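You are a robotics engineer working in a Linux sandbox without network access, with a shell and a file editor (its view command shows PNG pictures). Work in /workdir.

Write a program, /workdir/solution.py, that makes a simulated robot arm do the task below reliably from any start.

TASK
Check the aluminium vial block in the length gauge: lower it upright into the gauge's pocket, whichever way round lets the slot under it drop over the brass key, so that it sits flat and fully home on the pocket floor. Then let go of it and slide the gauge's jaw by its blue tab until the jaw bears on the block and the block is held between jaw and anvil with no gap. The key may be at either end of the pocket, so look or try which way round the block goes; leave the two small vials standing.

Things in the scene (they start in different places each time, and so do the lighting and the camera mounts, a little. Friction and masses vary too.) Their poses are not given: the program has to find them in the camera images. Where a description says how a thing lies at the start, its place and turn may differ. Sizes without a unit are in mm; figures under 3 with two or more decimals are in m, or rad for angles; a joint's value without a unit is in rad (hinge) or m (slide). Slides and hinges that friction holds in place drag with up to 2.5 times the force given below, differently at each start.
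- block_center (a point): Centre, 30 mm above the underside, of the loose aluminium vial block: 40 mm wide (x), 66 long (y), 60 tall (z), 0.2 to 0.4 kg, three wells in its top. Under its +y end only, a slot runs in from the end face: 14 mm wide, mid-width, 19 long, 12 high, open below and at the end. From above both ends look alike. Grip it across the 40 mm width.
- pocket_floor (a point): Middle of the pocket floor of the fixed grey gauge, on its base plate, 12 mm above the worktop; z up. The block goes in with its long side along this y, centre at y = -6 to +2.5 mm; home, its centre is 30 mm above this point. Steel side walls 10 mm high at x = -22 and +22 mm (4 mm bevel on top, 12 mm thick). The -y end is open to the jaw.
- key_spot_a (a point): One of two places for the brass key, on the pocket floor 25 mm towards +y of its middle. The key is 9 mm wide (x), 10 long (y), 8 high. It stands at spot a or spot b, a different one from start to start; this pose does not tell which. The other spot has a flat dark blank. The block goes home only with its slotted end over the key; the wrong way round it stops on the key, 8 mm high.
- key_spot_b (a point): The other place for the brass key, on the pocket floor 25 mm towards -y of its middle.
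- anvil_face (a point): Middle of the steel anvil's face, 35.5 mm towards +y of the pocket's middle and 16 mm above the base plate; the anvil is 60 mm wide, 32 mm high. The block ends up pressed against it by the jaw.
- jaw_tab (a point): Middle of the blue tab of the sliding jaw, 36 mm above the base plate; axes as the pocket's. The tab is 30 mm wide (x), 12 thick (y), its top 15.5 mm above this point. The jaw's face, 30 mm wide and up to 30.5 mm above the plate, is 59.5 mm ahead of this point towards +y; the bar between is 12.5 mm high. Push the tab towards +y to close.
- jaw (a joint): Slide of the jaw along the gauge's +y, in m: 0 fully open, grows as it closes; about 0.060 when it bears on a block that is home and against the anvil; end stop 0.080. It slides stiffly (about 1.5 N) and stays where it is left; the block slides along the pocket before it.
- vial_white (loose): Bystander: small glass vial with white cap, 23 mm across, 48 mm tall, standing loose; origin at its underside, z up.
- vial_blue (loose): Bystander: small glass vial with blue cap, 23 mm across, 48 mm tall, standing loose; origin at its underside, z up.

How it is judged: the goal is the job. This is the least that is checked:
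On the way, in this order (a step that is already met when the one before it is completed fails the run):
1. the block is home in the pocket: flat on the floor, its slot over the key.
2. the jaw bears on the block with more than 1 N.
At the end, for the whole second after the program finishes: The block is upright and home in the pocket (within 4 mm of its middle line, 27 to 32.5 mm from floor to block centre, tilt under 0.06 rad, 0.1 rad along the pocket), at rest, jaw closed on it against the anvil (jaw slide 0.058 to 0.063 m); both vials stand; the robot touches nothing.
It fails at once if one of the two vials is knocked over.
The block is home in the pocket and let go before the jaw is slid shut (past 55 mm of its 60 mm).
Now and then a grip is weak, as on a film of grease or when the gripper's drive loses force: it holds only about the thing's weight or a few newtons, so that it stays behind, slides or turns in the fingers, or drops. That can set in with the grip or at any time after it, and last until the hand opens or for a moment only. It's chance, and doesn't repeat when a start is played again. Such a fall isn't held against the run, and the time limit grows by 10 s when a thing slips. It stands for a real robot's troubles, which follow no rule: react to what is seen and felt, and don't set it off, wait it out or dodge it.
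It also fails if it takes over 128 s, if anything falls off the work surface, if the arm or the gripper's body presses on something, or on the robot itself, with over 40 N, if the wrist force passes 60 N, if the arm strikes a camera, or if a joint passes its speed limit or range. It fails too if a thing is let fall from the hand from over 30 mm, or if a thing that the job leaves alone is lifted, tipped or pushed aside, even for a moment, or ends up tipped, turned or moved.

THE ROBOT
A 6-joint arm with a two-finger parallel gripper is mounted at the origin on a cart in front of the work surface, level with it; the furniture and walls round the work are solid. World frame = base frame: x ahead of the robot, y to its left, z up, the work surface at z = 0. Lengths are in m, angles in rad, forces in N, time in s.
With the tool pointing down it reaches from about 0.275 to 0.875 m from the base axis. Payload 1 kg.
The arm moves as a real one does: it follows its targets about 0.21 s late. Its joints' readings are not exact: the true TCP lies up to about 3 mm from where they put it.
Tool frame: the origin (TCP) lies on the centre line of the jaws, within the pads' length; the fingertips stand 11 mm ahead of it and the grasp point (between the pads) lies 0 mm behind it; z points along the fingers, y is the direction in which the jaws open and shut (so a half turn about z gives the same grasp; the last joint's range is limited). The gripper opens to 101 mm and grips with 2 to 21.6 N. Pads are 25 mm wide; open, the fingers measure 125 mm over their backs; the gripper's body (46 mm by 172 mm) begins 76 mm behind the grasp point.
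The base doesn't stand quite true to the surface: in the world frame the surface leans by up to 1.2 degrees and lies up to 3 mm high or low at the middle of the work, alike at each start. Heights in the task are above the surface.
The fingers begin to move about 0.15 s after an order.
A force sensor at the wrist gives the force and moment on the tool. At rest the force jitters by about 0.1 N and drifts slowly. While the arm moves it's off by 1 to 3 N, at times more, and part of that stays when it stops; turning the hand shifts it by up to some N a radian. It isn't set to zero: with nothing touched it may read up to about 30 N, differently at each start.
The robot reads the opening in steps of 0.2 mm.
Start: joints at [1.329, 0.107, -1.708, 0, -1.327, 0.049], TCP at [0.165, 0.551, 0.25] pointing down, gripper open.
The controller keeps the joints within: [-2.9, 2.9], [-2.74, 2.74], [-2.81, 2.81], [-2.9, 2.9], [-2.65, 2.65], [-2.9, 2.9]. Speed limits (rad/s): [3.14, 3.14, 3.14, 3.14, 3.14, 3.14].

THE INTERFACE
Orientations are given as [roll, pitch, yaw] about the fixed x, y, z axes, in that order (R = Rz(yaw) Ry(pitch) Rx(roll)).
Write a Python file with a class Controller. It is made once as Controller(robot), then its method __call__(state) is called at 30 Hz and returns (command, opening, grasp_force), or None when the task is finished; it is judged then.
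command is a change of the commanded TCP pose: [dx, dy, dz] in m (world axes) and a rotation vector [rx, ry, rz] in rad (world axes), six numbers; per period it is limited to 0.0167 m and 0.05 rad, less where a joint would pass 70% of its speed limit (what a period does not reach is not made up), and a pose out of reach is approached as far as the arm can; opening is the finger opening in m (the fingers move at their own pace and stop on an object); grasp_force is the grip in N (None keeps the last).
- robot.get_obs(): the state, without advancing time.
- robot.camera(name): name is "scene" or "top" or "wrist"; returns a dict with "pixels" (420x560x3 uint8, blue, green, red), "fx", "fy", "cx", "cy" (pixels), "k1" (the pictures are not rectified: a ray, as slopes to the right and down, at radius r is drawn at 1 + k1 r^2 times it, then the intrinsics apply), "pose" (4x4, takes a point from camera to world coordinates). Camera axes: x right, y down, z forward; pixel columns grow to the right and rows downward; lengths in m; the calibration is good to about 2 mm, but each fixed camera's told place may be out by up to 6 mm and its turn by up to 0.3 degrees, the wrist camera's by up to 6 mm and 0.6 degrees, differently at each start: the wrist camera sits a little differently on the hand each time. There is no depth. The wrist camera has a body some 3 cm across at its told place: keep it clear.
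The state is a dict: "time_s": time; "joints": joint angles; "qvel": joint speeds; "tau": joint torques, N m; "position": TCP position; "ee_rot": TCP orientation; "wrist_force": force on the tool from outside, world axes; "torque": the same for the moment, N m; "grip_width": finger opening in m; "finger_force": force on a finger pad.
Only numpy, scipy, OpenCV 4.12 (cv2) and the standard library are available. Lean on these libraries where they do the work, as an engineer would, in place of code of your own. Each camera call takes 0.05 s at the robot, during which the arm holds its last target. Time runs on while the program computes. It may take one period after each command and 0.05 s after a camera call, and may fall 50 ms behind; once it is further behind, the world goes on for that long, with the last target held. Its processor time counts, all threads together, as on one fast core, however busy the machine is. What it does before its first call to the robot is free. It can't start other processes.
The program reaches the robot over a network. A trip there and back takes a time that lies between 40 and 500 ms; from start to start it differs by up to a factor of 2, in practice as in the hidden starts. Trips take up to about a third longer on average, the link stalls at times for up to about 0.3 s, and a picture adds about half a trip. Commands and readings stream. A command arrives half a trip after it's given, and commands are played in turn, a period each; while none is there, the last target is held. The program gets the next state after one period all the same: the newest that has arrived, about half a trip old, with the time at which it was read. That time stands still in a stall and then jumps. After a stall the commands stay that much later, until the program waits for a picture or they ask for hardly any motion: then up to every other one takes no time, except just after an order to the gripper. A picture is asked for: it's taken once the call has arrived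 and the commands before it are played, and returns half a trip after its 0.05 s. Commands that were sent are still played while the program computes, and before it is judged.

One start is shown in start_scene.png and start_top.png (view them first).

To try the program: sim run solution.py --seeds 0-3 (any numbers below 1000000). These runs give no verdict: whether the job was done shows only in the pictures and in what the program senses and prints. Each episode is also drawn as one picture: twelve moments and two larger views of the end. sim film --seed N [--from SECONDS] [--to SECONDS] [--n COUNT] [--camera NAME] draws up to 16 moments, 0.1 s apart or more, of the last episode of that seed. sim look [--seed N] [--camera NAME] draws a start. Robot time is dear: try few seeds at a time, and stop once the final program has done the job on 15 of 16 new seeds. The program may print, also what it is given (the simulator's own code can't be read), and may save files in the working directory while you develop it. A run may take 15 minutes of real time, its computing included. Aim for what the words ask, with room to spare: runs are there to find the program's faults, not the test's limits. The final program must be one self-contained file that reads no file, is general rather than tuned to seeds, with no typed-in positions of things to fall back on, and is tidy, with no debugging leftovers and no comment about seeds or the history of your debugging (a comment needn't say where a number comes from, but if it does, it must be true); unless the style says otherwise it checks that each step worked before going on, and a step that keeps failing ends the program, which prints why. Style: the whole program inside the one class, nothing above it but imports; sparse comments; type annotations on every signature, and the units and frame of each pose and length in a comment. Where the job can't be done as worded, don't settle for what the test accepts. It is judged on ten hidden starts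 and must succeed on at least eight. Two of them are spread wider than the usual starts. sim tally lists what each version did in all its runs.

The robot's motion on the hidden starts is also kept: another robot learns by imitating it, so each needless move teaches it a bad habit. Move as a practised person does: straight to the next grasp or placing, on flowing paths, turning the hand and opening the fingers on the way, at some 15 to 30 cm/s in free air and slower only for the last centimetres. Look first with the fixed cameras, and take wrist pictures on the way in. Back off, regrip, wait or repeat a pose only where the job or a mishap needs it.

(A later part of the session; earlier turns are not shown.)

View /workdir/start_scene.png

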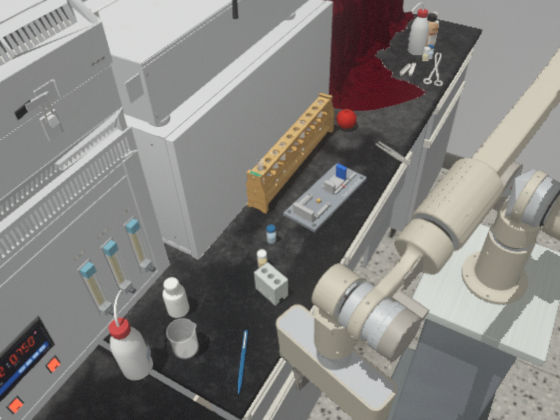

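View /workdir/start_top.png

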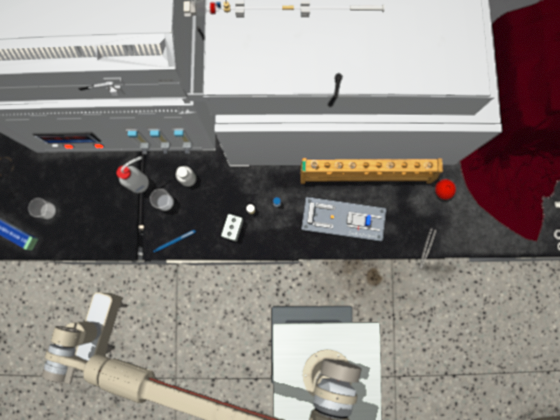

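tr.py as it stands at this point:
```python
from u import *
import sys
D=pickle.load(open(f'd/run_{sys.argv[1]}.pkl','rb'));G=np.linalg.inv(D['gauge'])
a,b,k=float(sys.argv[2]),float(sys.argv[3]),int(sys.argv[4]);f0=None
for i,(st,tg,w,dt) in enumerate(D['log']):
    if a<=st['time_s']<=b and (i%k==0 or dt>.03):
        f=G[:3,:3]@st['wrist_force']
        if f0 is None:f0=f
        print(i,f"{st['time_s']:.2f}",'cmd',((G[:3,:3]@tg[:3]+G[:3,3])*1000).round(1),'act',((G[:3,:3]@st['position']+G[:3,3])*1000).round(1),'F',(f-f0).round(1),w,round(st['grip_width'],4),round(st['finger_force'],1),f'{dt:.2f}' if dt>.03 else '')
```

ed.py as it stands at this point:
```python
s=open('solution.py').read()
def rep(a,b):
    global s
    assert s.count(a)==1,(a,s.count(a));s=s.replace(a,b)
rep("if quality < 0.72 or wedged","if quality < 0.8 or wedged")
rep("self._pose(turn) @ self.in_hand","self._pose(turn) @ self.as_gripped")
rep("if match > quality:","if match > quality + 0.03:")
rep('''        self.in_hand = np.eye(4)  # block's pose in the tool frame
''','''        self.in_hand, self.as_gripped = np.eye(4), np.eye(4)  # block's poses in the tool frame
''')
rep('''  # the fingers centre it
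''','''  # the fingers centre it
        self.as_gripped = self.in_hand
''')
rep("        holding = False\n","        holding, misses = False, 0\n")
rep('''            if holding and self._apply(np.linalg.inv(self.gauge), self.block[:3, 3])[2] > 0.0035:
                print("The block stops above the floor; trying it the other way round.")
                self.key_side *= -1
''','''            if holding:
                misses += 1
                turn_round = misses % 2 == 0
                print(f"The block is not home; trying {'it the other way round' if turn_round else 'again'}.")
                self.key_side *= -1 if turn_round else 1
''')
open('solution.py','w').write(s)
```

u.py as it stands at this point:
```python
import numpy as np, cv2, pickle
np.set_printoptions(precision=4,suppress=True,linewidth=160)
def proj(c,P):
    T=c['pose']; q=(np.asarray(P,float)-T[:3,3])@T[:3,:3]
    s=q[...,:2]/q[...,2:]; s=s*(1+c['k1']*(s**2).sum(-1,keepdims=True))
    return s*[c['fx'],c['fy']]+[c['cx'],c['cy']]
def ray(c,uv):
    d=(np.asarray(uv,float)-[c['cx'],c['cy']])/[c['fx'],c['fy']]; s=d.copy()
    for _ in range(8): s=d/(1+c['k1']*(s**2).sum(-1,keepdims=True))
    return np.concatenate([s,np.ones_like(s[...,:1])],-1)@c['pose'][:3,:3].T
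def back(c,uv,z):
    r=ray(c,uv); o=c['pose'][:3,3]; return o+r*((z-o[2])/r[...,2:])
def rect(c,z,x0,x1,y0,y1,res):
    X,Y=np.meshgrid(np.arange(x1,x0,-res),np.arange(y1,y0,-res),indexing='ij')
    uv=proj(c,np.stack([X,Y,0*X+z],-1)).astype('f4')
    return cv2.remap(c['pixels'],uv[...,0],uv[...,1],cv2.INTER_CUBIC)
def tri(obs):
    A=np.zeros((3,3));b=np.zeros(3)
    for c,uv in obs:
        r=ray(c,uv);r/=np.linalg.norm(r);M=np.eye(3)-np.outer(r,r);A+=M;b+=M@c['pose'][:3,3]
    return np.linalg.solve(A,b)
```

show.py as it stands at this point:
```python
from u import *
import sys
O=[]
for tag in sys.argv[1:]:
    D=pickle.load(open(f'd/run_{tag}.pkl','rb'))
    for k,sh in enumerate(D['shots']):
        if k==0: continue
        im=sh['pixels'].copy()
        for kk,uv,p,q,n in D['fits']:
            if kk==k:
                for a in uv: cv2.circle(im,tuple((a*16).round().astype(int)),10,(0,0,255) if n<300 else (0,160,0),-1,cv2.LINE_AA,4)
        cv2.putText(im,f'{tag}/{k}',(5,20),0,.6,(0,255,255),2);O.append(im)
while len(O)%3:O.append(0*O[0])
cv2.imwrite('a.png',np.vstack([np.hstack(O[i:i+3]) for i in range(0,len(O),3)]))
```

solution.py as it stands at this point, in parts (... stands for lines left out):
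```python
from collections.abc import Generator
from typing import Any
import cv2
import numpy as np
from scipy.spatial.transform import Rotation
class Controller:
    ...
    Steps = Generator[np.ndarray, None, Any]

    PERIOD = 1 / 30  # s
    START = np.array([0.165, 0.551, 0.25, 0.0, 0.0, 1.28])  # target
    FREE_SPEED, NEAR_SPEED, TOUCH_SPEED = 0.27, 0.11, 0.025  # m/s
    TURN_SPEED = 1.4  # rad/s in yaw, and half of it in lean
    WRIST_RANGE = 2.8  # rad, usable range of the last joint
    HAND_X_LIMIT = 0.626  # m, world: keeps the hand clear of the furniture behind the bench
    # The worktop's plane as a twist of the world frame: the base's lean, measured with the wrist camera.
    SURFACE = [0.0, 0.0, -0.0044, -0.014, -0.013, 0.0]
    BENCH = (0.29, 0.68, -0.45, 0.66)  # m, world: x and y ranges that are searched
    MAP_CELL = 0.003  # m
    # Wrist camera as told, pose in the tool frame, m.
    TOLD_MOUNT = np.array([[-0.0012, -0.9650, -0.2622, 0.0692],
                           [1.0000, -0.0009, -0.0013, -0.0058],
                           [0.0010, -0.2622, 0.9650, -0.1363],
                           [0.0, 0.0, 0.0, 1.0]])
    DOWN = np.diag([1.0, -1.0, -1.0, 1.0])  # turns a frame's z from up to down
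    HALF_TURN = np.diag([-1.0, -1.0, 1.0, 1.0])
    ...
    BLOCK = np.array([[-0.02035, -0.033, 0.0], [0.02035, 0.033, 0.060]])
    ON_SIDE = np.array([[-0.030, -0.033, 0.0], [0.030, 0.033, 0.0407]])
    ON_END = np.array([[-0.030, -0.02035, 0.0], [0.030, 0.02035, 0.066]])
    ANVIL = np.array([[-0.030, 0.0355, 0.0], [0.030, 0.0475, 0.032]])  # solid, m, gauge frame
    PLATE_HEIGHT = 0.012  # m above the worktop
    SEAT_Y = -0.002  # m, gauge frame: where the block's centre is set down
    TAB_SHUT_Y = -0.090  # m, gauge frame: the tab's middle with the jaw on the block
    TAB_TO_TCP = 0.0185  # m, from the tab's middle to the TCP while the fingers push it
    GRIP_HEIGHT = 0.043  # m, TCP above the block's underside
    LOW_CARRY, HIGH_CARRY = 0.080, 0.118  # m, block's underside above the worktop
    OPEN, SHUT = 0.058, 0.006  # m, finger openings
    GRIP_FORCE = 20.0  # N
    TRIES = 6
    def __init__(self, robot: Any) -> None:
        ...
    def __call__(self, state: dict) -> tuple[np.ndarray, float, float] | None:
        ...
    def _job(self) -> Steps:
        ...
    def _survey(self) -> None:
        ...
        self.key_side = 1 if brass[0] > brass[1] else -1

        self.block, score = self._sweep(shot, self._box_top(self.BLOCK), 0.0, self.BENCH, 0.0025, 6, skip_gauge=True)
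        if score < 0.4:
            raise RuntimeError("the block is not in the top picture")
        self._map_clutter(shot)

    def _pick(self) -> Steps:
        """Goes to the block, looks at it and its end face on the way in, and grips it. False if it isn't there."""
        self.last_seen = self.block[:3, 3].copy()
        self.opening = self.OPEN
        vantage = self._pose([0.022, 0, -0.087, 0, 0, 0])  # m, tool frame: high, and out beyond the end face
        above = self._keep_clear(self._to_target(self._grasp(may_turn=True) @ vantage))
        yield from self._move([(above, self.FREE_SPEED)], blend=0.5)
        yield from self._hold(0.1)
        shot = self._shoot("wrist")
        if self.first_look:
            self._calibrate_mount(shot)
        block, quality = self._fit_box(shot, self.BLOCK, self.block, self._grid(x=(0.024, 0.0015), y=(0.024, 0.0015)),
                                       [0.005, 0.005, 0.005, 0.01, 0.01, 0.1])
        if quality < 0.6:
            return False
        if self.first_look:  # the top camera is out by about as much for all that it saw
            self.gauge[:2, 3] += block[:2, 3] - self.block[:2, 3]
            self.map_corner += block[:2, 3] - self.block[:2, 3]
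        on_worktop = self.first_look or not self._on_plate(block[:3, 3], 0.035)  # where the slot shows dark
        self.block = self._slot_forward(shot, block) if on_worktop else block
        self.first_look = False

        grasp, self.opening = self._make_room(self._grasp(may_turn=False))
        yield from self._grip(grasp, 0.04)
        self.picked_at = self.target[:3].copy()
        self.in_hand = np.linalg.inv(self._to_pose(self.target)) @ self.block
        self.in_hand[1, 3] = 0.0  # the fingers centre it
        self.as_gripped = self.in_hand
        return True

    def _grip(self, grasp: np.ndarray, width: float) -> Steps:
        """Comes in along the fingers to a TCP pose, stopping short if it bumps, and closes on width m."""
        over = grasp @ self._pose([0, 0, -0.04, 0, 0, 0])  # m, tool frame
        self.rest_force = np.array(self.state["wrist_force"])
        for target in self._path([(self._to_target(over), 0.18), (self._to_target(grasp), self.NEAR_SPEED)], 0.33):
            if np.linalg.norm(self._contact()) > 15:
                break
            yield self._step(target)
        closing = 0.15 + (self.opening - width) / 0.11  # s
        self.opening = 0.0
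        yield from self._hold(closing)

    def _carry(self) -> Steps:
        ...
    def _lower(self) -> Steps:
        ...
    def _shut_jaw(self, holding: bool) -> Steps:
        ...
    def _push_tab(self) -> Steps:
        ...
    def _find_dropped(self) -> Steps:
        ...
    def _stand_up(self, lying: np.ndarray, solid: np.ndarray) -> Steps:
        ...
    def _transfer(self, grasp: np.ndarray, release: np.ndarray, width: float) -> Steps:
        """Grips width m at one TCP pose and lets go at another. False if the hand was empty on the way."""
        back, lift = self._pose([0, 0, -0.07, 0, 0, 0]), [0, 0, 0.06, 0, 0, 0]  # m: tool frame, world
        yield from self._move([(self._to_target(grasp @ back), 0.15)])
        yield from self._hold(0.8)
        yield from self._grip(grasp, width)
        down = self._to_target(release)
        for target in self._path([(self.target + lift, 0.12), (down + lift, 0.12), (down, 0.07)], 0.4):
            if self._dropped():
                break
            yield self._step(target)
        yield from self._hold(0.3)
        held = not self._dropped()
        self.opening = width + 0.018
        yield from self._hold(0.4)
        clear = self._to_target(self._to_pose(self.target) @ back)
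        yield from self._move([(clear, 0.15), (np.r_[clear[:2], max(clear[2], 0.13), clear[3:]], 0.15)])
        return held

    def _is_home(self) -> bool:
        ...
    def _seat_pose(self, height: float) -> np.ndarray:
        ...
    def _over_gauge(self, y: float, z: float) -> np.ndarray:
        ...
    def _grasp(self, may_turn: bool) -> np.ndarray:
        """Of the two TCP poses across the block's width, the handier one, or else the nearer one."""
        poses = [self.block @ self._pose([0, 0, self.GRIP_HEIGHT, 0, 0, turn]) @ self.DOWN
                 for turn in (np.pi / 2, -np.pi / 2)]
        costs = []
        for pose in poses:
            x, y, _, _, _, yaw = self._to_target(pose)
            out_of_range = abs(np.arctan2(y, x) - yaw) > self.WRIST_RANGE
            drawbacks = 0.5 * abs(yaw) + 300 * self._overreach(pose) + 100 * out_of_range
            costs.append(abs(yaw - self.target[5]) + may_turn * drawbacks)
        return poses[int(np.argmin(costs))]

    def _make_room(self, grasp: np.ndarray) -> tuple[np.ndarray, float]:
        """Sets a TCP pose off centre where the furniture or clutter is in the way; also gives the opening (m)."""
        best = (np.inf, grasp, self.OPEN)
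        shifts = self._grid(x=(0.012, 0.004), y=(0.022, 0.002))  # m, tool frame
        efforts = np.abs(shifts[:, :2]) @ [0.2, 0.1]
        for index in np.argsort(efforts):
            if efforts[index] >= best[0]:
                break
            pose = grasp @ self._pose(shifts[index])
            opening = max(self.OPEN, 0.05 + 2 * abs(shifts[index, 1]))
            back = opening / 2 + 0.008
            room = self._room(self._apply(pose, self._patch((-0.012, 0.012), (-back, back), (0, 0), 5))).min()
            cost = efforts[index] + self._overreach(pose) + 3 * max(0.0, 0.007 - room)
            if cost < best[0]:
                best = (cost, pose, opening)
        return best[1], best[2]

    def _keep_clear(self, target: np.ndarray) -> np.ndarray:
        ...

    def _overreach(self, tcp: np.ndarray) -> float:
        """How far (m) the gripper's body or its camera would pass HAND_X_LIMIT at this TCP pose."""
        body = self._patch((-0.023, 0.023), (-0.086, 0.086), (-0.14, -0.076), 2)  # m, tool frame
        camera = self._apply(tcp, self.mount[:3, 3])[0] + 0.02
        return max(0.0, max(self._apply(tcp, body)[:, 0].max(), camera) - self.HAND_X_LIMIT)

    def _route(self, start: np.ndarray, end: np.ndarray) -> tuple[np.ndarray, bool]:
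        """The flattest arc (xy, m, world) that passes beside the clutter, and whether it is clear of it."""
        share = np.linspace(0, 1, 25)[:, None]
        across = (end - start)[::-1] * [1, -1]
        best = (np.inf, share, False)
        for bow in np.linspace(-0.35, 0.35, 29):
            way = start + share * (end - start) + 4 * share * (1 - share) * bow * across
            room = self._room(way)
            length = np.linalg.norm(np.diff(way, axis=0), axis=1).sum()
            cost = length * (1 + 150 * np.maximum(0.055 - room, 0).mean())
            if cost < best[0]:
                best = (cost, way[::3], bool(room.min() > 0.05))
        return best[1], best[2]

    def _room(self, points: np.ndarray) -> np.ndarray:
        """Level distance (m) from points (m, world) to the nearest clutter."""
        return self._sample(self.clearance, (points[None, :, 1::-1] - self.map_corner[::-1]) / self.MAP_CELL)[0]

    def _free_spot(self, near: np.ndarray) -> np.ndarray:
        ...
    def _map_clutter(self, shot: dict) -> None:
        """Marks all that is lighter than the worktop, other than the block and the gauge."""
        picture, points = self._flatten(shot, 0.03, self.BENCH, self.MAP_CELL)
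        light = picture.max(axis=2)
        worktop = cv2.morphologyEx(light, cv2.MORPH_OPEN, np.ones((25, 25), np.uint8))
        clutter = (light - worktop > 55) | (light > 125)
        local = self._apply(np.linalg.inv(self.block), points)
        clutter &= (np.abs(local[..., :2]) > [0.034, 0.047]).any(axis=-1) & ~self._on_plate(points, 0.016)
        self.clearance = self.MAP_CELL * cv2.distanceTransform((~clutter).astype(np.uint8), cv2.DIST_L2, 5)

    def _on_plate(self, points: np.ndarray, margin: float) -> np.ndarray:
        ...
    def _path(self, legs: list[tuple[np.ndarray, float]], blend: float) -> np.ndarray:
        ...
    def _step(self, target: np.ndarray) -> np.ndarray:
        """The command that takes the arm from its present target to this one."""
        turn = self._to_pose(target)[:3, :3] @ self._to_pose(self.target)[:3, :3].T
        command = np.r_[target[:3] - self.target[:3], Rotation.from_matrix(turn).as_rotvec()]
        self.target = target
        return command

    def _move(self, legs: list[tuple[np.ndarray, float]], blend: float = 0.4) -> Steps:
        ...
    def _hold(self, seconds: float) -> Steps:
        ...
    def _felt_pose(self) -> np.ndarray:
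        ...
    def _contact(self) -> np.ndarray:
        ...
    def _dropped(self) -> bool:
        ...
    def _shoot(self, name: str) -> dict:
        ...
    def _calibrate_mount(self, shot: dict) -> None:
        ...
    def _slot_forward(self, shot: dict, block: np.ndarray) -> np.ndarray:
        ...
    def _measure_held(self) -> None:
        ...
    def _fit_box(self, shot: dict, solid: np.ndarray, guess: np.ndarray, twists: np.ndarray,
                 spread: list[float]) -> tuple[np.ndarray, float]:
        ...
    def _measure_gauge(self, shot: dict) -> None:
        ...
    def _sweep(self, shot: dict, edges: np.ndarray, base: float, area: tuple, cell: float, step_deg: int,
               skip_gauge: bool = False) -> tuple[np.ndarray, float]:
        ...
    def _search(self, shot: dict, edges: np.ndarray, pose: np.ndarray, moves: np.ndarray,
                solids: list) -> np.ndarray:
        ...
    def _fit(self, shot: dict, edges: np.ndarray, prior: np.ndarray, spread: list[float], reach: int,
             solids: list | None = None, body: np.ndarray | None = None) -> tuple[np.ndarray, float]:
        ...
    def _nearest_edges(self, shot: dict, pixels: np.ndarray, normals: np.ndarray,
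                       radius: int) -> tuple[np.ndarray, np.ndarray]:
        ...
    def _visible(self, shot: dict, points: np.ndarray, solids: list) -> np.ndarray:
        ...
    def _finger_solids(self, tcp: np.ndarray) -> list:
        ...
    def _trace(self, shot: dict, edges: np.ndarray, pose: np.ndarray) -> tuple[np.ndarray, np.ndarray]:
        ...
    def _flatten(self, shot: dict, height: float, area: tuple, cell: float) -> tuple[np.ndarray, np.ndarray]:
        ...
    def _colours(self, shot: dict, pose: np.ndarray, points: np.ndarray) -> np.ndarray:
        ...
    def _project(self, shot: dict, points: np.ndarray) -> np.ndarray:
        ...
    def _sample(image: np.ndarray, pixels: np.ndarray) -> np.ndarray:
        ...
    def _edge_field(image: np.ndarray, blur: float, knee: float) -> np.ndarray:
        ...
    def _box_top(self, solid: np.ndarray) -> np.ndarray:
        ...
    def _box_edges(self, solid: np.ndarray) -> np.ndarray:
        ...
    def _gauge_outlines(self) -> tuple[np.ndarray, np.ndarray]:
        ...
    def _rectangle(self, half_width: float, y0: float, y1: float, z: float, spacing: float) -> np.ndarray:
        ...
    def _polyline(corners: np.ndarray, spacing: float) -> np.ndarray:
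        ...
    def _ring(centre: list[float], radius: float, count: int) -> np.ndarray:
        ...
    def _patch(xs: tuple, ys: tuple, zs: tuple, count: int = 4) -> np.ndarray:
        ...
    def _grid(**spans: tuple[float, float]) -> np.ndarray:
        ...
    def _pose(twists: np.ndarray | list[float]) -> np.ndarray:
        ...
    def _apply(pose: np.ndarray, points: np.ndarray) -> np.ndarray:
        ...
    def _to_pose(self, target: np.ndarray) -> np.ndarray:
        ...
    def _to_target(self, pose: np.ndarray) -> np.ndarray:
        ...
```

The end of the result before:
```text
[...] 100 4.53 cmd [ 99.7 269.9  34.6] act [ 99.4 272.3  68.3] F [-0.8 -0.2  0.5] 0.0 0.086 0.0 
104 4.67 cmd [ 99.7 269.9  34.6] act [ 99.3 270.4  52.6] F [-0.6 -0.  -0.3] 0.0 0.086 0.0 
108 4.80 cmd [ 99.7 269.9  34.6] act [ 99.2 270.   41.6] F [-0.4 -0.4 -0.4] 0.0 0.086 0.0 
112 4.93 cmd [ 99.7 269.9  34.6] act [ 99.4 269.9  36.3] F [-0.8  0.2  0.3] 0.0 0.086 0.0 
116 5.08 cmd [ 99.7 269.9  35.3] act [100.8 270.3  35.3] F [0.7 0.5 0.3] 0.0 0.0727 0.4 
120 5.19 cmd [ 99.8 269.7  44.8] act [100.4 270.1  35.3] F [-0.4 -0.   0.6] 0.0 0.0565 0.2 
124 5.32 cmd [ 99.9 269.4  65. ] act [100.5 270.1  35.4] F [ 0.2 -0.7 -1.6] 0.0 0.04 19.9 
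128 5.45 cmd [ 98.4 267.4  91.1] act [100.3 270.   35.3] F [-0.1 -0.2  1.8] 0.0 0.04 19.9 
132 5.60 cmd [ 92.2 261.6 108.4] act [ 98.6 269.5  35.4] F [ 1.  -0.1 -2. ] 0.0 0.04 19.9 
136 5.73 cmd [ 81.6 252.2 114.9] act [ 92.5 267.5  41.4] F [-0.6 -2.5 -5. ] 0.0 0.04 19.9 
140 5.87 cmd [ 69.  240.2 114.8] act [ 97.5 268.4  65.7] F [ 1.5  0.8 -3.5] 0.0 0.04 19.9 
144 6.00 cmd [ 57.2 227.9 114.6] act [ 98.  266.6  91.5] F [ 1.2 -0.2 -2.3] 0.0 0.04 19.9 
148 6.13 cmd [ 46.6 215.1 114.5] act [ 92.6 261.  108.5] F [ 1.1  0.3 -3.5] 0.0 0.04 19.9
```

```bash
cd /workdir; python3 show.py 54622; python3 tr.py 54622 6.5 11.5 4 | cut -c1-130; sim film --seed 44 --from 5 --to 11.5 --n 16 --camera wrist
```

View /workdir/a.png

```text
144 6.56 cmd [142.1 150.4 148.1] act [163.7 199.3  53.8] F [0. 0. 0.] 0.0 0.0396 20.0 
148 6.70 cmd [143.6 153.8 146.2] act [168.9 200.6  89.4] F [-1.9 -1.   6. ] 0.058 0.0056 0.0 
152 6.82 cmd [147.8 162.8 141.3] act [167.4 199.6 114.1] F [0.7 0.1 5. ] 0.058 0.0006 0.0 
156 6.97 cmd [154.  176.2 133.9] act [163.9 191.7 137.8] F [1.3 0.7 4.8] 0.058 0.0004 0.0 
160 7.11 cmd [160.3 189.8 126.5] act [157.8 177.  149.3] F [1.5 0.3 6.4] 0.058 0.0004 0.0 
164 7.21 cmd [164.5 199.  121.5] act [150.2 163.5 150.9] F [ 0.3 -1.5  4.8] 0.058 0.0004 0.0 
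168 7.33 cmd [166.2 202.6 119.5] act [146.2 155.9 151.2] F [ 0.1 -1.5  4.4] 0.058 0.0073 0.0 
172 7.50 cmd [166.2 202.7 119.4] act [147.  159.7 145.3] F [ 0.1 -2.7  4.6] 0.058 0.0301 0.0 
173 7.53 cmd [166.1 202.8 118.9] act [147.6 162.  143.1] F [ 0.7 -1.5  5.5] 0.094 0.0348 0.0 0.05
176 8.39 cmd [164.7 204.5 113.9] act [166.  202.3 119.2] F [ 0.9 -0.4  4.4] 0.094 0.058 0.0 
180 8.55 cmd [160.8 209.3  99.6] act [166.1 202.4 119.1] F [ 1.  -0.4  4.2] 0.094 0.058 0.0 
184 8.66 cmd [155.9 215.2  79.3] act [166.  202.5 119. ] F [ 1.3 -0.5  4.4] 0.094 0.058 0.0 
188 8.81 cmd [153.2 218.2  61.5] act [166.1 202.5 119. ] F [ 1.  -0.4  4.1] 0.094 0.058 0.0 
192 8.94 cmd [152.5 218.3  46.4] act [166.3 202.8 118.8] F [ 1.1 -0.7  4.2] 0.094 0.0585 0.0 
196 9.07 cmd [152.3 218.1  35.8] act [166.6 204.7 115.8] F [ 0.9 -0.7  4.9] 0.094 0.0724 0.0 
200 9.19 cmd [152.2 217.9  31. ] act [163.  208.3 103.7] F [ 0.7 -1.1  6.3] 0.094 0.0894 0.0 
204 9.30 cmd [152.2 217.9  30.7] act [158.2 212.5  88.1] F [ 0.6 -0.9  4.9] 0.0 0.0935 0.0 
208 9.47 cmd [152.2 217.9  30.7] act [154.4 216.8  68. ] F [ 1.  -0.3  3.7] 0.0 0.0941 0.0 
212 9.61 cmd [152.2 217.9  30.7] act [152.9 217.9  51.8] F [ 1.4 -0.   4.4] 0.0 0.0941 0.0 
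216 9.74 cmd [152.2 217.9  30.7] act [151.9 217.8  39.6] F [-0.  -1.1  3.5] 0.0 0.0941 0.0 
220 9.87 cmd [152.2 217.9  30.7] act [151.9 217.9  33.4] F [ 0.7 -0.2  3.9] 0.0 0.0941 0.0 
224 10.01 cmd [152.2 217.9  37.5] act [152.3 218.   31.4] F [ 0.6 -0.6  4. ] 0.0 0.0862 0.0 
228 10.10 cmd [152.2 217.7  55. ] act [153.3 217.4  31.4] F [ 1.8 -0.9  4.5] 0.0 0.0739 0.3 
232 10.22 cmd [152.3 217.5  83.4] act [153.1 217.9  31.4] F [ 1.4 -0.7  4.5] 0.0 0.0561 0.3 
236 10.42 cmd [152.2 216.3 114.5] act [152.7 218.1  31.4] F [ 1.1 -0.1  5.8] 0.0 0.0411 19.3 
240 10.54 cmd [150.6 208.4 136.2] act [152.7 218.1  31.4] F [1.1 0.2 6. ] 0.0 0.0411 19.3 
244 10.66 cmd [146.9 193.  147.1] act [150.3 217.8  31.5] F [ 1.2 -0.   0.7] 0.0 0.0411 19.3 
248 10.82 cmd [140.9 171.4 148.3] act [145.3 216.   43. ] F [-0.6  0.7 -1. ] 0.0 0.0411 19.2 
252 10.94 cmd [133.3 149.7 148.2] act [150.5 217.4  70.8] F [ 2.2 -0.3  1.1] 0.0 0.0411 19.3 
256 11.04 cmd [124.1 129.1 148. ] act [151.7 217.3  94.1] F [-0.3 -0.8  2.7] 0.0 0.0411 19.3 
260 11.18 cmd [113.5 109.6 147.9] act [150.9 213.9 120.5] F [1.1 0.6 0.6] 0.0 0.0411 19.2 
264 11.32 cmd [101.4  91.1 147.7] act [149.1 202.4 139.7] F [-0.2  1.5  0.8] 0.0 0.0411 19.2 
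268 11.43 cmd [ 87.7  73.8 147.6] act [146.2 188.3 147. ] F [2.9 0.3 0.9] 0.0 0.0411 19.2 
picture: /workdir/pics/part_1_44.png
```

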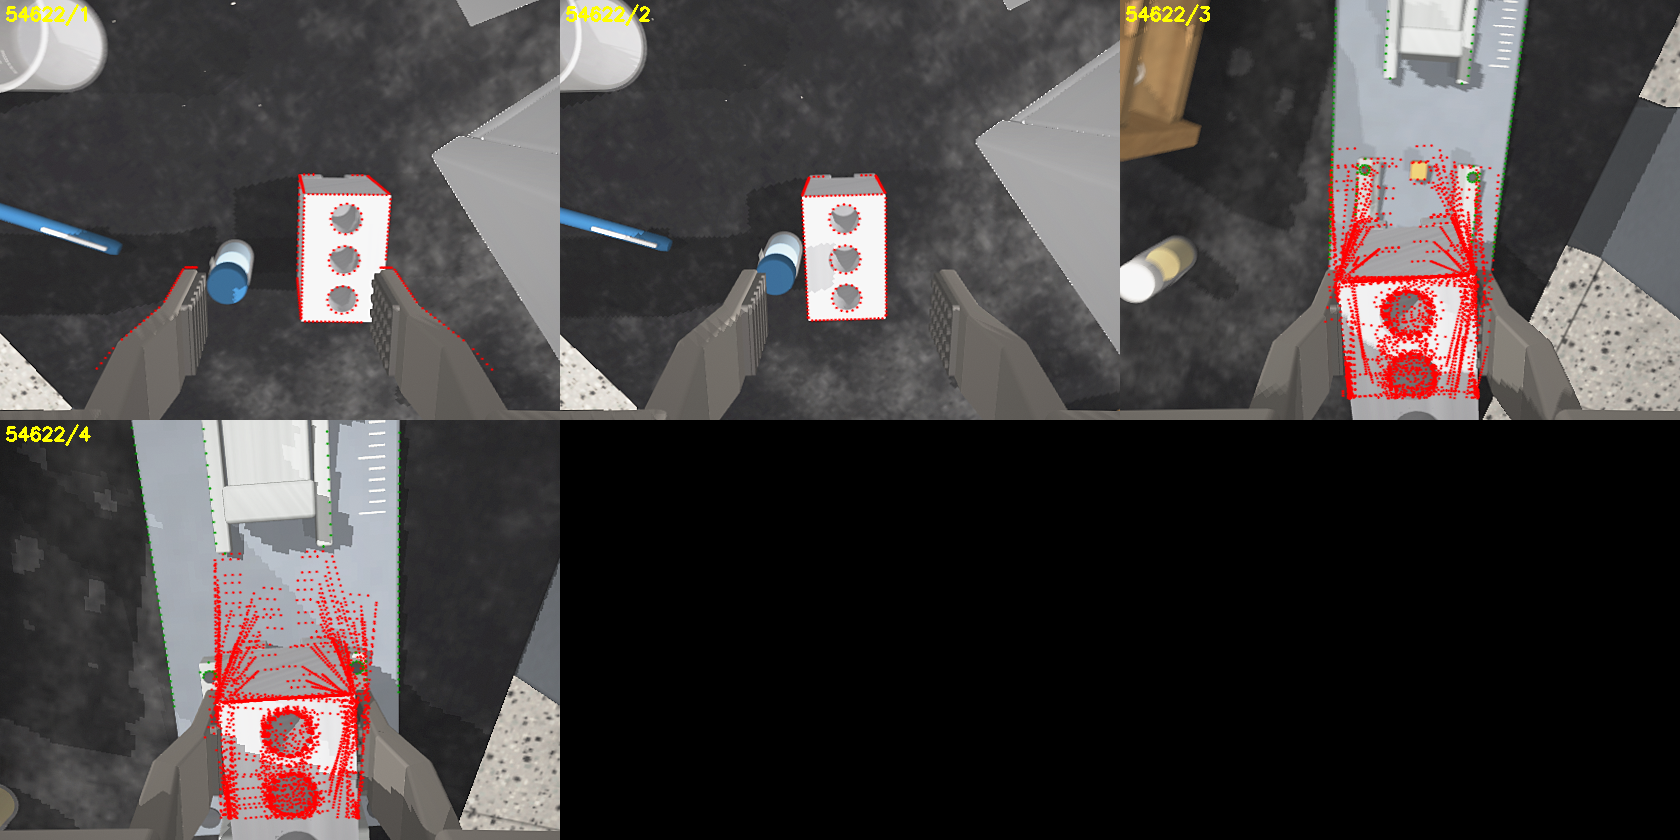

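```bash
cd /workdir; cat > ed.py <<'E'
s=open('solution.py').read()
def rep(a,b):
    global s
    assert s.count(a)==1,(a,s.count(a));s=s.replace(a,b)
rep("HAND_X_LIMIT = 0.626","HAND_X_LIMIT = 0.629")
rep('''            room = self._room(self._apply(pose, self._patch((-0.012, 0.012), (-back, back), (0, 0), 5))).min()
            cost = efforts[index] + self._overreach(pose) + 3 * max(0.0, 0.007 - room)
''','''            fingers = self._patch((-0.012, 0.012), (-back, back), (0, 0), 9)
            drawn_in = self._patch((-0.033, 0.033), (-0.028, 0.028), (0, 0), 9) - [shifts[index, 0], 0, 0]
            room = self._room(self._apply(pose, np.vstack([fingers, drawn_in]))).min()
            cost = efforts[index] + self._overreach(pose) + 3 * max(0.0, 0.008 - room)
''')
rep('''        """Sets a TCP pose off centre where the furniture or clutter is in the way; also gives the opening (m)."""''','''        """Sets a TCP pose off centre where furniture or clutter is in the way; also gives the opening (m).

        The closing fingers then draw the block to the middle, so it needs room as well.
        """''')
rep('''        self.clearance = self.MAP_CELL * cv2.distanceTransform((~clutter).astype(np.uint8), cv2.DIST_L2, 5)
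''','''        outside, inside = (cv2.distanceTransform(mask.astype(np.uint8), cv2.DIST_L2, 5) for mask in (~clutter, clutter))
        self.clearance = self.MAP_CELL * (outside - inside)
''')
rep("to the nearest clutter.\"\"\"","to the nearest clutter, negative inside it.\"\"\"")
open('solution.py','w').write(s)
E
python3 ed.py; awk 'length>120' solution.py; cat > t_g.py <<'E'
from u import *
import time
from solution import Controller
class R:
    def camera(s,n): return s.sh
O=[]
for tag,k in ((54622,1),(54622,2),(49033,1),(44405,1),(60949,1),(99318,1)):
    D=pickle.load(open(f'd/run_{tag}.pkl','rb'));r=R();r.sh=D['shots'][0];c=Controller(r);c._survey()
    B=[f for f in D['fits'] if f[4]==268];c.map_corner+=B[0][2][:2,3]-c.block[:2,3];c.block=[f for f in B if f[0]==k][0][2];sh=D['shots'][k];c.target=c._to_target(sh['tcp'])
    g=c._grasp(False);t=time.time();p,o=c._make_room(g);print(tag,k,(np.linalg.inv(g)@p)[:2,3],o,round(c._overreach(g),4),round(c._overreach(p),4),round(time.time()-t,3))
    im=sh['pixels'].copy();ij=np.argwhere(c.clearance<=0);P=np.c_[ij*.003+c.map_corner,np.full(len(ij),.04)];P=P[np.linalg.norm(P-p[:3,3],axis=1)<.12]
    for a in proj(sh,P): cv2.circle(im,tuple(a.round().astype(int)),1,(255,0,255),-1)
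    for s_ in(1,-1):
        Q=c._apply(p,np.array([[.012,s_*o/2,0],[.012,s_*(o/2+.008),0],[-.012,s_*(o/2+.008),0],[-.012,s_*o/2,0]]));cv2.polylines(im,[proj(sh,Q).round().astype('i4')],True,(0,255,0))
    O.append(im)
cv2.imwrite('a.png',np.vstack([np.hstack(O[:3]),np.hstack(O[3:])]))
E
python3 t_g.py
```

View /workdir/a.png

```text
54622 1 [-0.012 -0.   ] 0.058 0.012 0.0048 0.036
54622 2 [0.012 0.004] 0.05800000000000005 0.0 0.0025 0.033
49033 1 [-0.    -0.014] 0.07799999999999999 0.0138 0.0001 0.006
44405 1 [ 0.   -0.02] 0.09 0.0168 0.0 0.012
60949 1 [ 0. -0.] 0.058 0.0 0.0 0.001
99318 1 [0. 0.] 0.058 0.0 0.0 0.001
```

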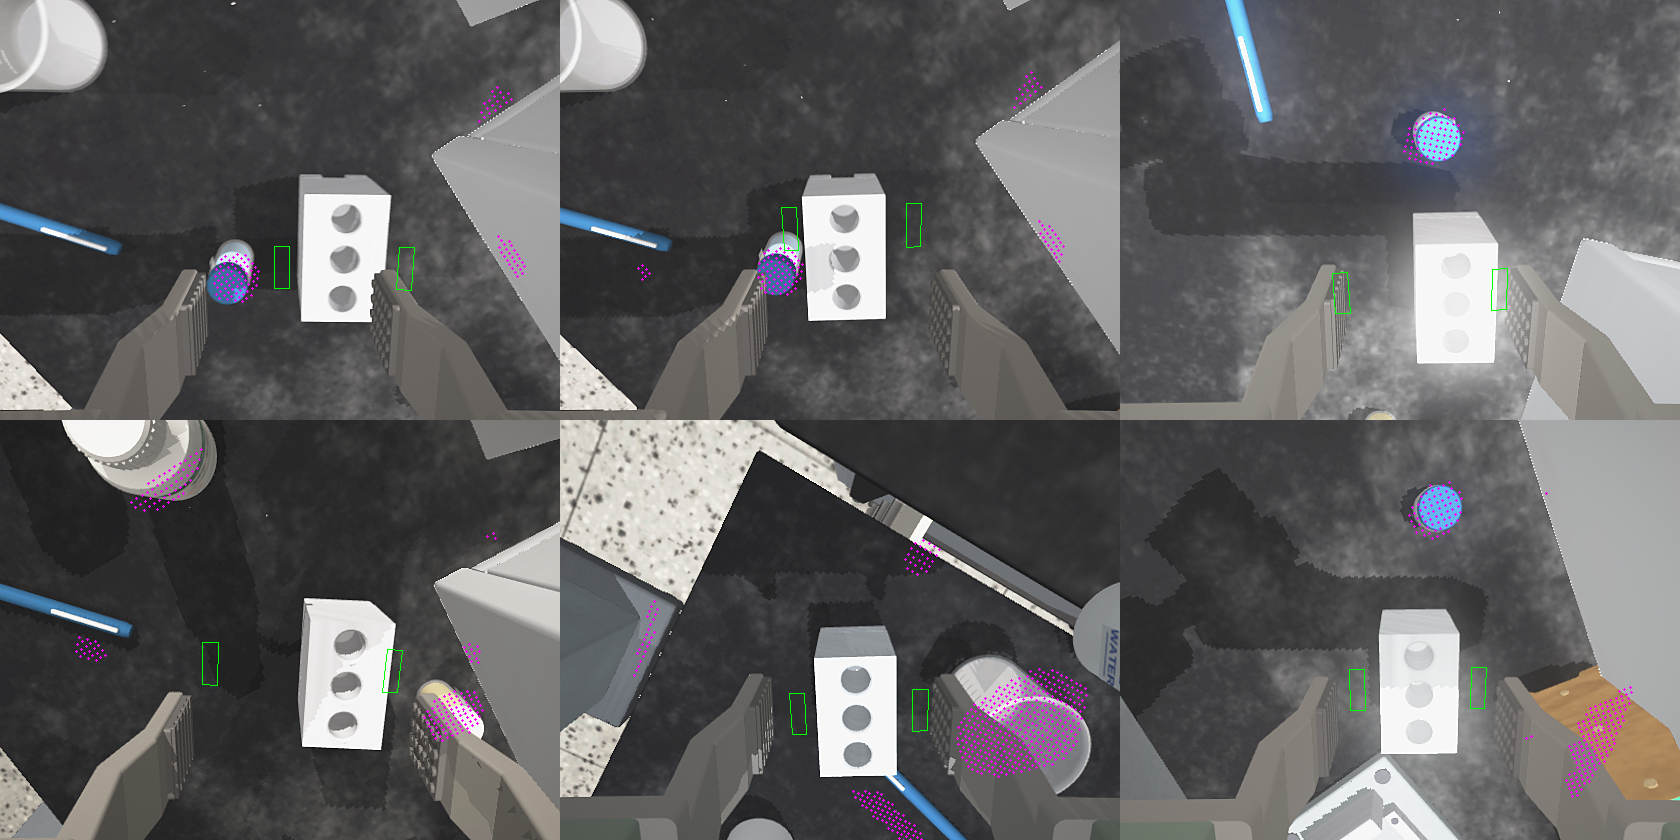

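```bash
cd /workdir; sim run solution.py --seeds 44; sim run solution.py --seeds 1000-1003
```

```text
seed 44: ran (17.0 s, 0.67 s of it while the program computed)
  peaks (forces smoothed over 0.04 s; joint_speed as a share of its limit): {'wrist_N': 19.92, 'joint_speed': 0.4}
  printed:
    The block is home; the jaw stopped on it at 0.0597 m, pushed with 19 N.
seed 44 drawn, picture: /workdir/pics/film_26_44.png
1 run
seed 1000: stopped at 4.86 s: the arm or the gripper's body pressed on something with over 40 N (gripper body/arm wrist3 on gas_box_c0) (4.86 s, 0.46 s of it while the program computed)
  peaks (forces smoothed over 0.04 s; joint_speed as a share of its limit): {'wrist_N': 49.47, 'joint_speed': 0.2}
seed 1001: ran (18.2 s, 0.42 s of it while the program computed)
  peaks (forces smoothed over 0.04 s; joint_speed as a share of its limit): {'wrist_N': 17.57, 'joint_speed': 0.17}
  printed:
    The block slipped out of the hand.
    The block is home; the jaw stopped on it at 0.0598 m, pushed with 17 N.
seed 1002: ran (16.37 s, 0.38 s of it while the program computed)
  peaks (forces smoothed over 0.04 s; joint_speed as a share of its limit): {'wrist_N': 19.38, 'joint_speed': 0.6}
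  printed:
    The block is home; the jaw stopped on it at 0.0610 m, pushed with 18 N.
seed 1003: ran (15.41 s, 0.44 s of it while the program computed)
  peaks (forces smoothed over 0.04 s; joint_speed as a share of its limit): {'wrist_N': 16.62, 'joint_speed': 0.17}
  printed:
    The block is home; the jaw stopped on it at 0.0599 m, pushed with 17 N.
seed 1000 drawn, picture: /workdir/pics/film_30_1000.png
seed 1001 drawn, picture: /workdir/pics/film_30_1001.png
seed 1002 drawn, picture: /workdir/pics/film_30_1002.png
seed 1003 drawn, picture: /workdir/pics/film_30_1003.png
4 run
```

```bash
cd /workdir; sim look --seed 1000 --camera top; sim film --seed 1000 --from 2.4 --to 4.9 --n 9 --camera wrist
```

View /workdir/pics/film_30_1000.png

```text
picture: /workdir/pics/look_86.png
picture: /workdir/pics/part_2_1000.png
```

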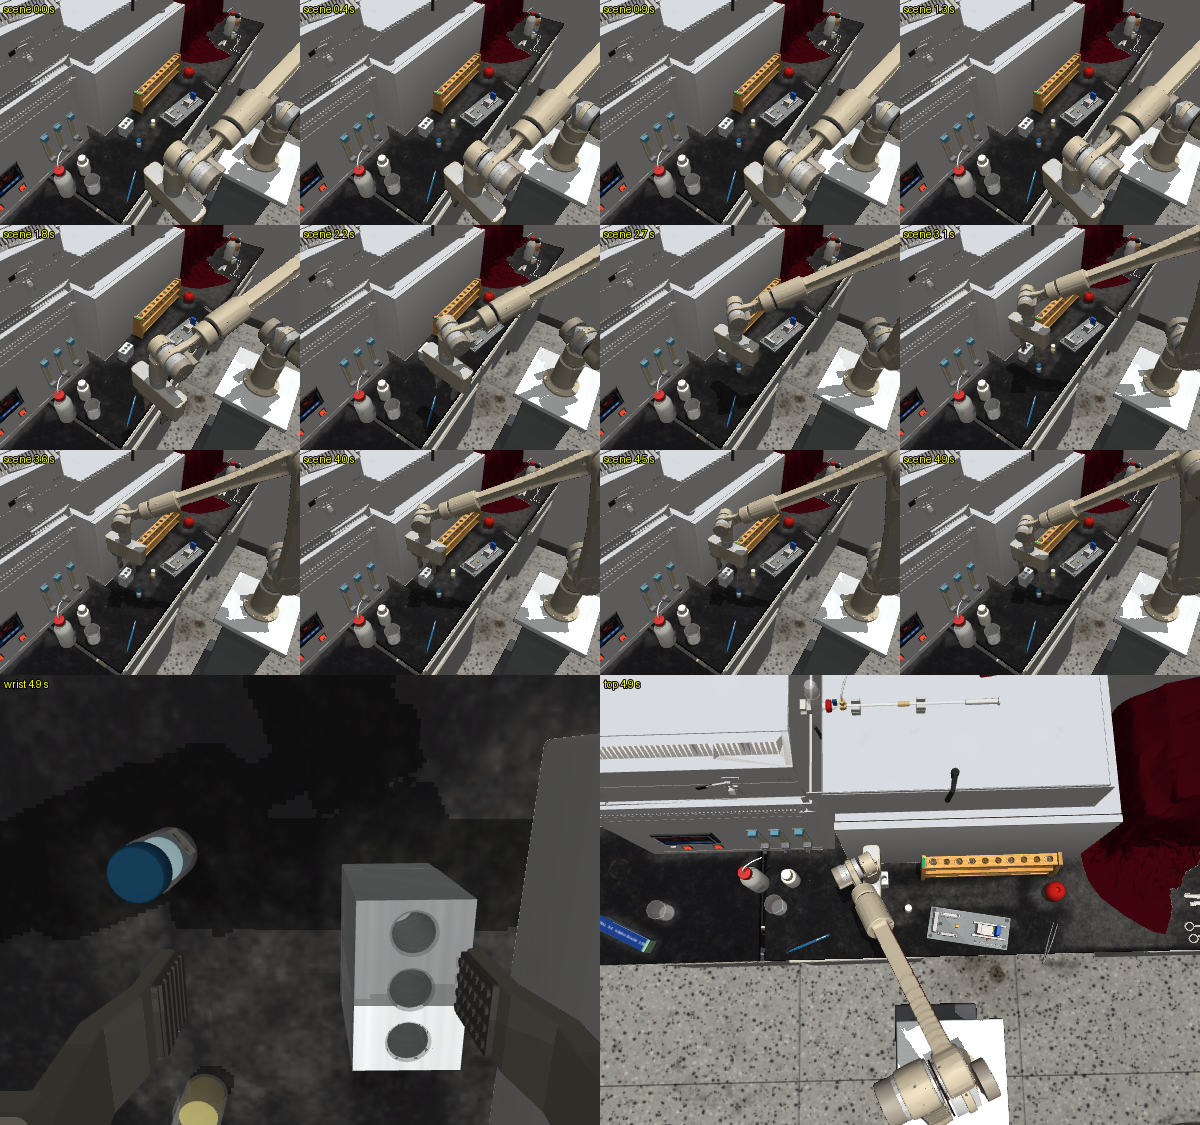

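```bash
cd /workdir; python3 - <<'E'
from u import *
from scipy.spatial.transform import Rotation as Ro
D=pickle.load(open('d/run_67136.pkl','rb'));A=[];b=[]
for st,*_ in D['log'][::5]:
    z=Ro.from_euler('xyz',st['ee_rot']).as_matrix()[:,2];q=st['joints'];n=np.array([-np.sin(q[0]),np.cos(q[0]),0]);A.append([z@n,1]);b.append(st['position']@n)
print('wrist centre behind TCP, lateral offset',np.linalg.lstsq(np.array(A),np.array(b),rcond=None)[0])
E
cat > ed.py <<'E'
s=open('solution.py').read()
def between(a,b,new):
    global s
    i=s.index(a);j=s.index(b,i);s=s[:i]+new+s[j:]
def rep(a,b):
    global s
    assert s.count(a)==1,(a,s.count(a));s=s.replace(a,b)
i=s.index("        self.last_seen = self.block[:3, 3].copy()");j=s.index("        grasp, self.opening = self._make_room(")
inspect=s[i:j].rstrip()+"\n        return True\n"
between("    def _pick(","        yield from self._grip(grasp, 0.04)",'''    def _pick(self) -> Steps:
        """Grips the block across its width. False if it isn't where it was."""
        for _ in range(3):
            if not (yield from self._inspect()):
                return False
            grasp, self.opening = self._make_room(self._grasp(may_turn=False))
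            if self._overreach(grasp) < self.LIMIT_SLACK:
                break
            print("The block is too near the furniture for the hand; drawing it out.")
            yield from self._draw_out()
        else:
            raise RuntimeError("the block cannot be drawn away from the furniture")
''')
rep("    def _grip(",'''    def _inspect(self) -> Steps:
        """Goes to the block and measures it and its end face on the way in. False if it isn't there."""
'''+inspect+'''
    def _draw_out(self) -> Steps:
        """Moves the block into the open, gripping it whichever way lets the hand lean clear of the furniture."""
        best = (np.inf, self.block, 0.0)
        for quarter in range(4):
            width = 2 * self.BLOCK[1, (quarter + 1) % 2]  # m
            upright = self.block @ self._pose([0, 0, self.GRIP_HEIGHT, 0, 0, quarter * np.pi / 2]) @ self.DOWN
            fingers = self._patch((-0.015, 0.015), (-width / 2 - 0.017, width / 2 + 0.017), (0, 0), 9)  # m, tool frame
            crowding = max(0.0, 0.005 - self._room(self._apply(upright, fingers)).min())
            for lean in np.arange(-0.5, 0.51, 0.1):
                grasp = upright @ self._pose([0, 0, 0, 0, lean, 0])
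                cost = self._awkwardness(grasp) + 300 * crowding + 2 * abs(lean) + 10 * width
                if cost < best[0]:
                    best = (cost, grasp, width)
        _, grasp, width = best
        self.opening = width + 0.018
        move = self._pose([*self._free_spot(self.block[:2, 3]) - self.block[:2, 3], 0, 0, 0, 0])
        move[2, 3] = -move[:2, 3] @ self._pose(self.SURFACE)[:2, 2]  # follows the worktop's slope
        if (yield from self._transfer(grasp, move @ grasp, width)):
            self.block = move @ self.block

    def _grip(''')
between("        costs = []\n","    def _make_room(",'''        costs = [self._awkwardness(pose) if may_turn else abs(self._to_target(pose)[5] - self.target[5])
                 for pose in poses]
        return poses[int(np.argmin(costs))]

    def _awkwardness(self, tcp: np.ndarray) -> float:
        """Cost of a TCP pose: the turning (rad) it takes, and much more if out of the wrist's range or room."""
        x, y, _, _, _, yaw = self._to_target(tcp)
        out_of_range = abs(np.arctan2(y, x) - yaw) > self.WRIST_RANGE
        return abs(yaw - self.target[5]) + 0.5 * abs(yaw) + 300 * self._overreach(tcp) + 100 * out_of_range

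''')
rep('''    # The worktop's plane''','''    LIMIT_SLACK = 0.006  # m that the hand may pass that limit by, and no more
    # The worktop's plane''')
between('''        """How far (m) the gripper's body''',"    def _route(",'''        """How far (m) the gripper's body, its camera or the wrist would pass HAND_X_LIMIT at this TCP pose."""
        ahead = tcp[0, :3]  # the world's x in the tool frame; the sizes below are in m in that frame
        body = np.abs(ahead[:2]) @ [0.023, 0.086] + max(-0.076 * ahead[2], -0.14 * ahead[2])
        camera = ahead @ self.mount[:3, 3] + 0.02
        wrist = -0.25 * ahead[2] + 0.055
        return max(0.0, tcp[0, 3] + max(body, camera, wrist) - self.HAND_X_LIMIT)

''')
rep('''        turn = self._to_pose(target)[:3, :3] @ self._to_pose(self.target)[:3, :3].T
''','''        pose = self._to_pose(target)
        target = target - [max(0.0, self._overreach(pose) - self.LIMIT_SLACK), 0, 0, 0, 0, 0]
        turn = pose[:3, :3] @ self._to_pose(self.target)[:3, :3].T
''')
rep("to this one.\"\"\"","to this one, kept off the furniture.\"\"\"")
rep("[0, 0, 0.06, 0, 0, 0]  # m: tool frame, world","[0, 0, 0.07, 0, 0, 0]  # m: tool frame, world")
rep("[(self.target + lift, 0.12), (down + lift, 0.12), (down, 0.07)], 0.4)","[(self.target + lift, 0.14), (down + lift, 0.16), (down, 0.08)], 0.33)")
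rep("yield from self._hold(0.8)\n","yield from self._hold(0.6)  # lets the force reading catch up with the turn\n")
open('solution.py','w').write(s)
E
python3 ed.py; awk 'length>120' solution.py; cat solution.py wrap.py > dbg.py; sim run dbg.py --seeds 1000
```

```text
wrist centre behind TCP, lateral offset [ 0.3041 -0.026 ]
seed 1000: ran (24.45 s, 0.4 s of it while the program computed)
  peaks (forces smoothed over 0.04 s; joint_speed as a share of its limit): {'wrist_N': 17.41, 'joint_speed': 0.46}
  printed:
    tag 78032
    t=0.0 fit226 q=1.00 [ 415.3 -126.2   14.8] up [-0.013  0.014] yaw 2.969
    t=3.6 fit76 q=0.81 [538.2 235.1 130.2] up [ 0.009 -0.016] yaw 1.564
    t=3.6 fit268 q=0.86 [573.5 204.2   0.6] up [-0.015  0.02 ] yaw 0.006
      shades [200, 204, 198] mount [-1.2  0.2  0.8] told [ 2.7 -5.4 -0.2]
    The block is too near the furniture for the hand; drawing it out.
    t=13.0 fit268 q=0.90 [517.8 182.7  -0.2] up [-0.013  0.022] yaw -3.132
      shades [148, 148, 149] mount [-1.2  0.2  0.8] told [-0.4 -0.1  0.4]
    t=17.1 fit268 q=0.91 [426.2  -6.2  84.8] up [-0.017 -0.002] yaw 2.969
    t=17.1 fit448 q=0.94 [432.3  -7.1  13.2] up [-0.012  0.006] yaw -0.186
      held None [-0.2 -0.  44.3] [-0.016  0.001] in gauge [-5.2 -0.5 71.6] [-0.003 -0.009] -0.013
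    t=18.9 fit268 q=0.85 [432.2  -9.2  12.5] up [-0.014  0.007] yaw 2.958
    t=18.9 fit448 q=0.88 [432.3  -7.6  13.1] up [-0.014  0.002] yaw -0.186
      held None [-0.1  0.1 44.1] [-0.016 -0.   ] in gauge [ 0.1 -1.6 -0.6] [-0.001  0.005] -0.002
      push -0.1415 [-0.0891 17.2651]
    The block is home; the jaw stopped on it at 0.0609 m, pushed with 17 N.
seed 1000 drawn, picture: /workdir/pics/film_31_1000.png
1 run
```

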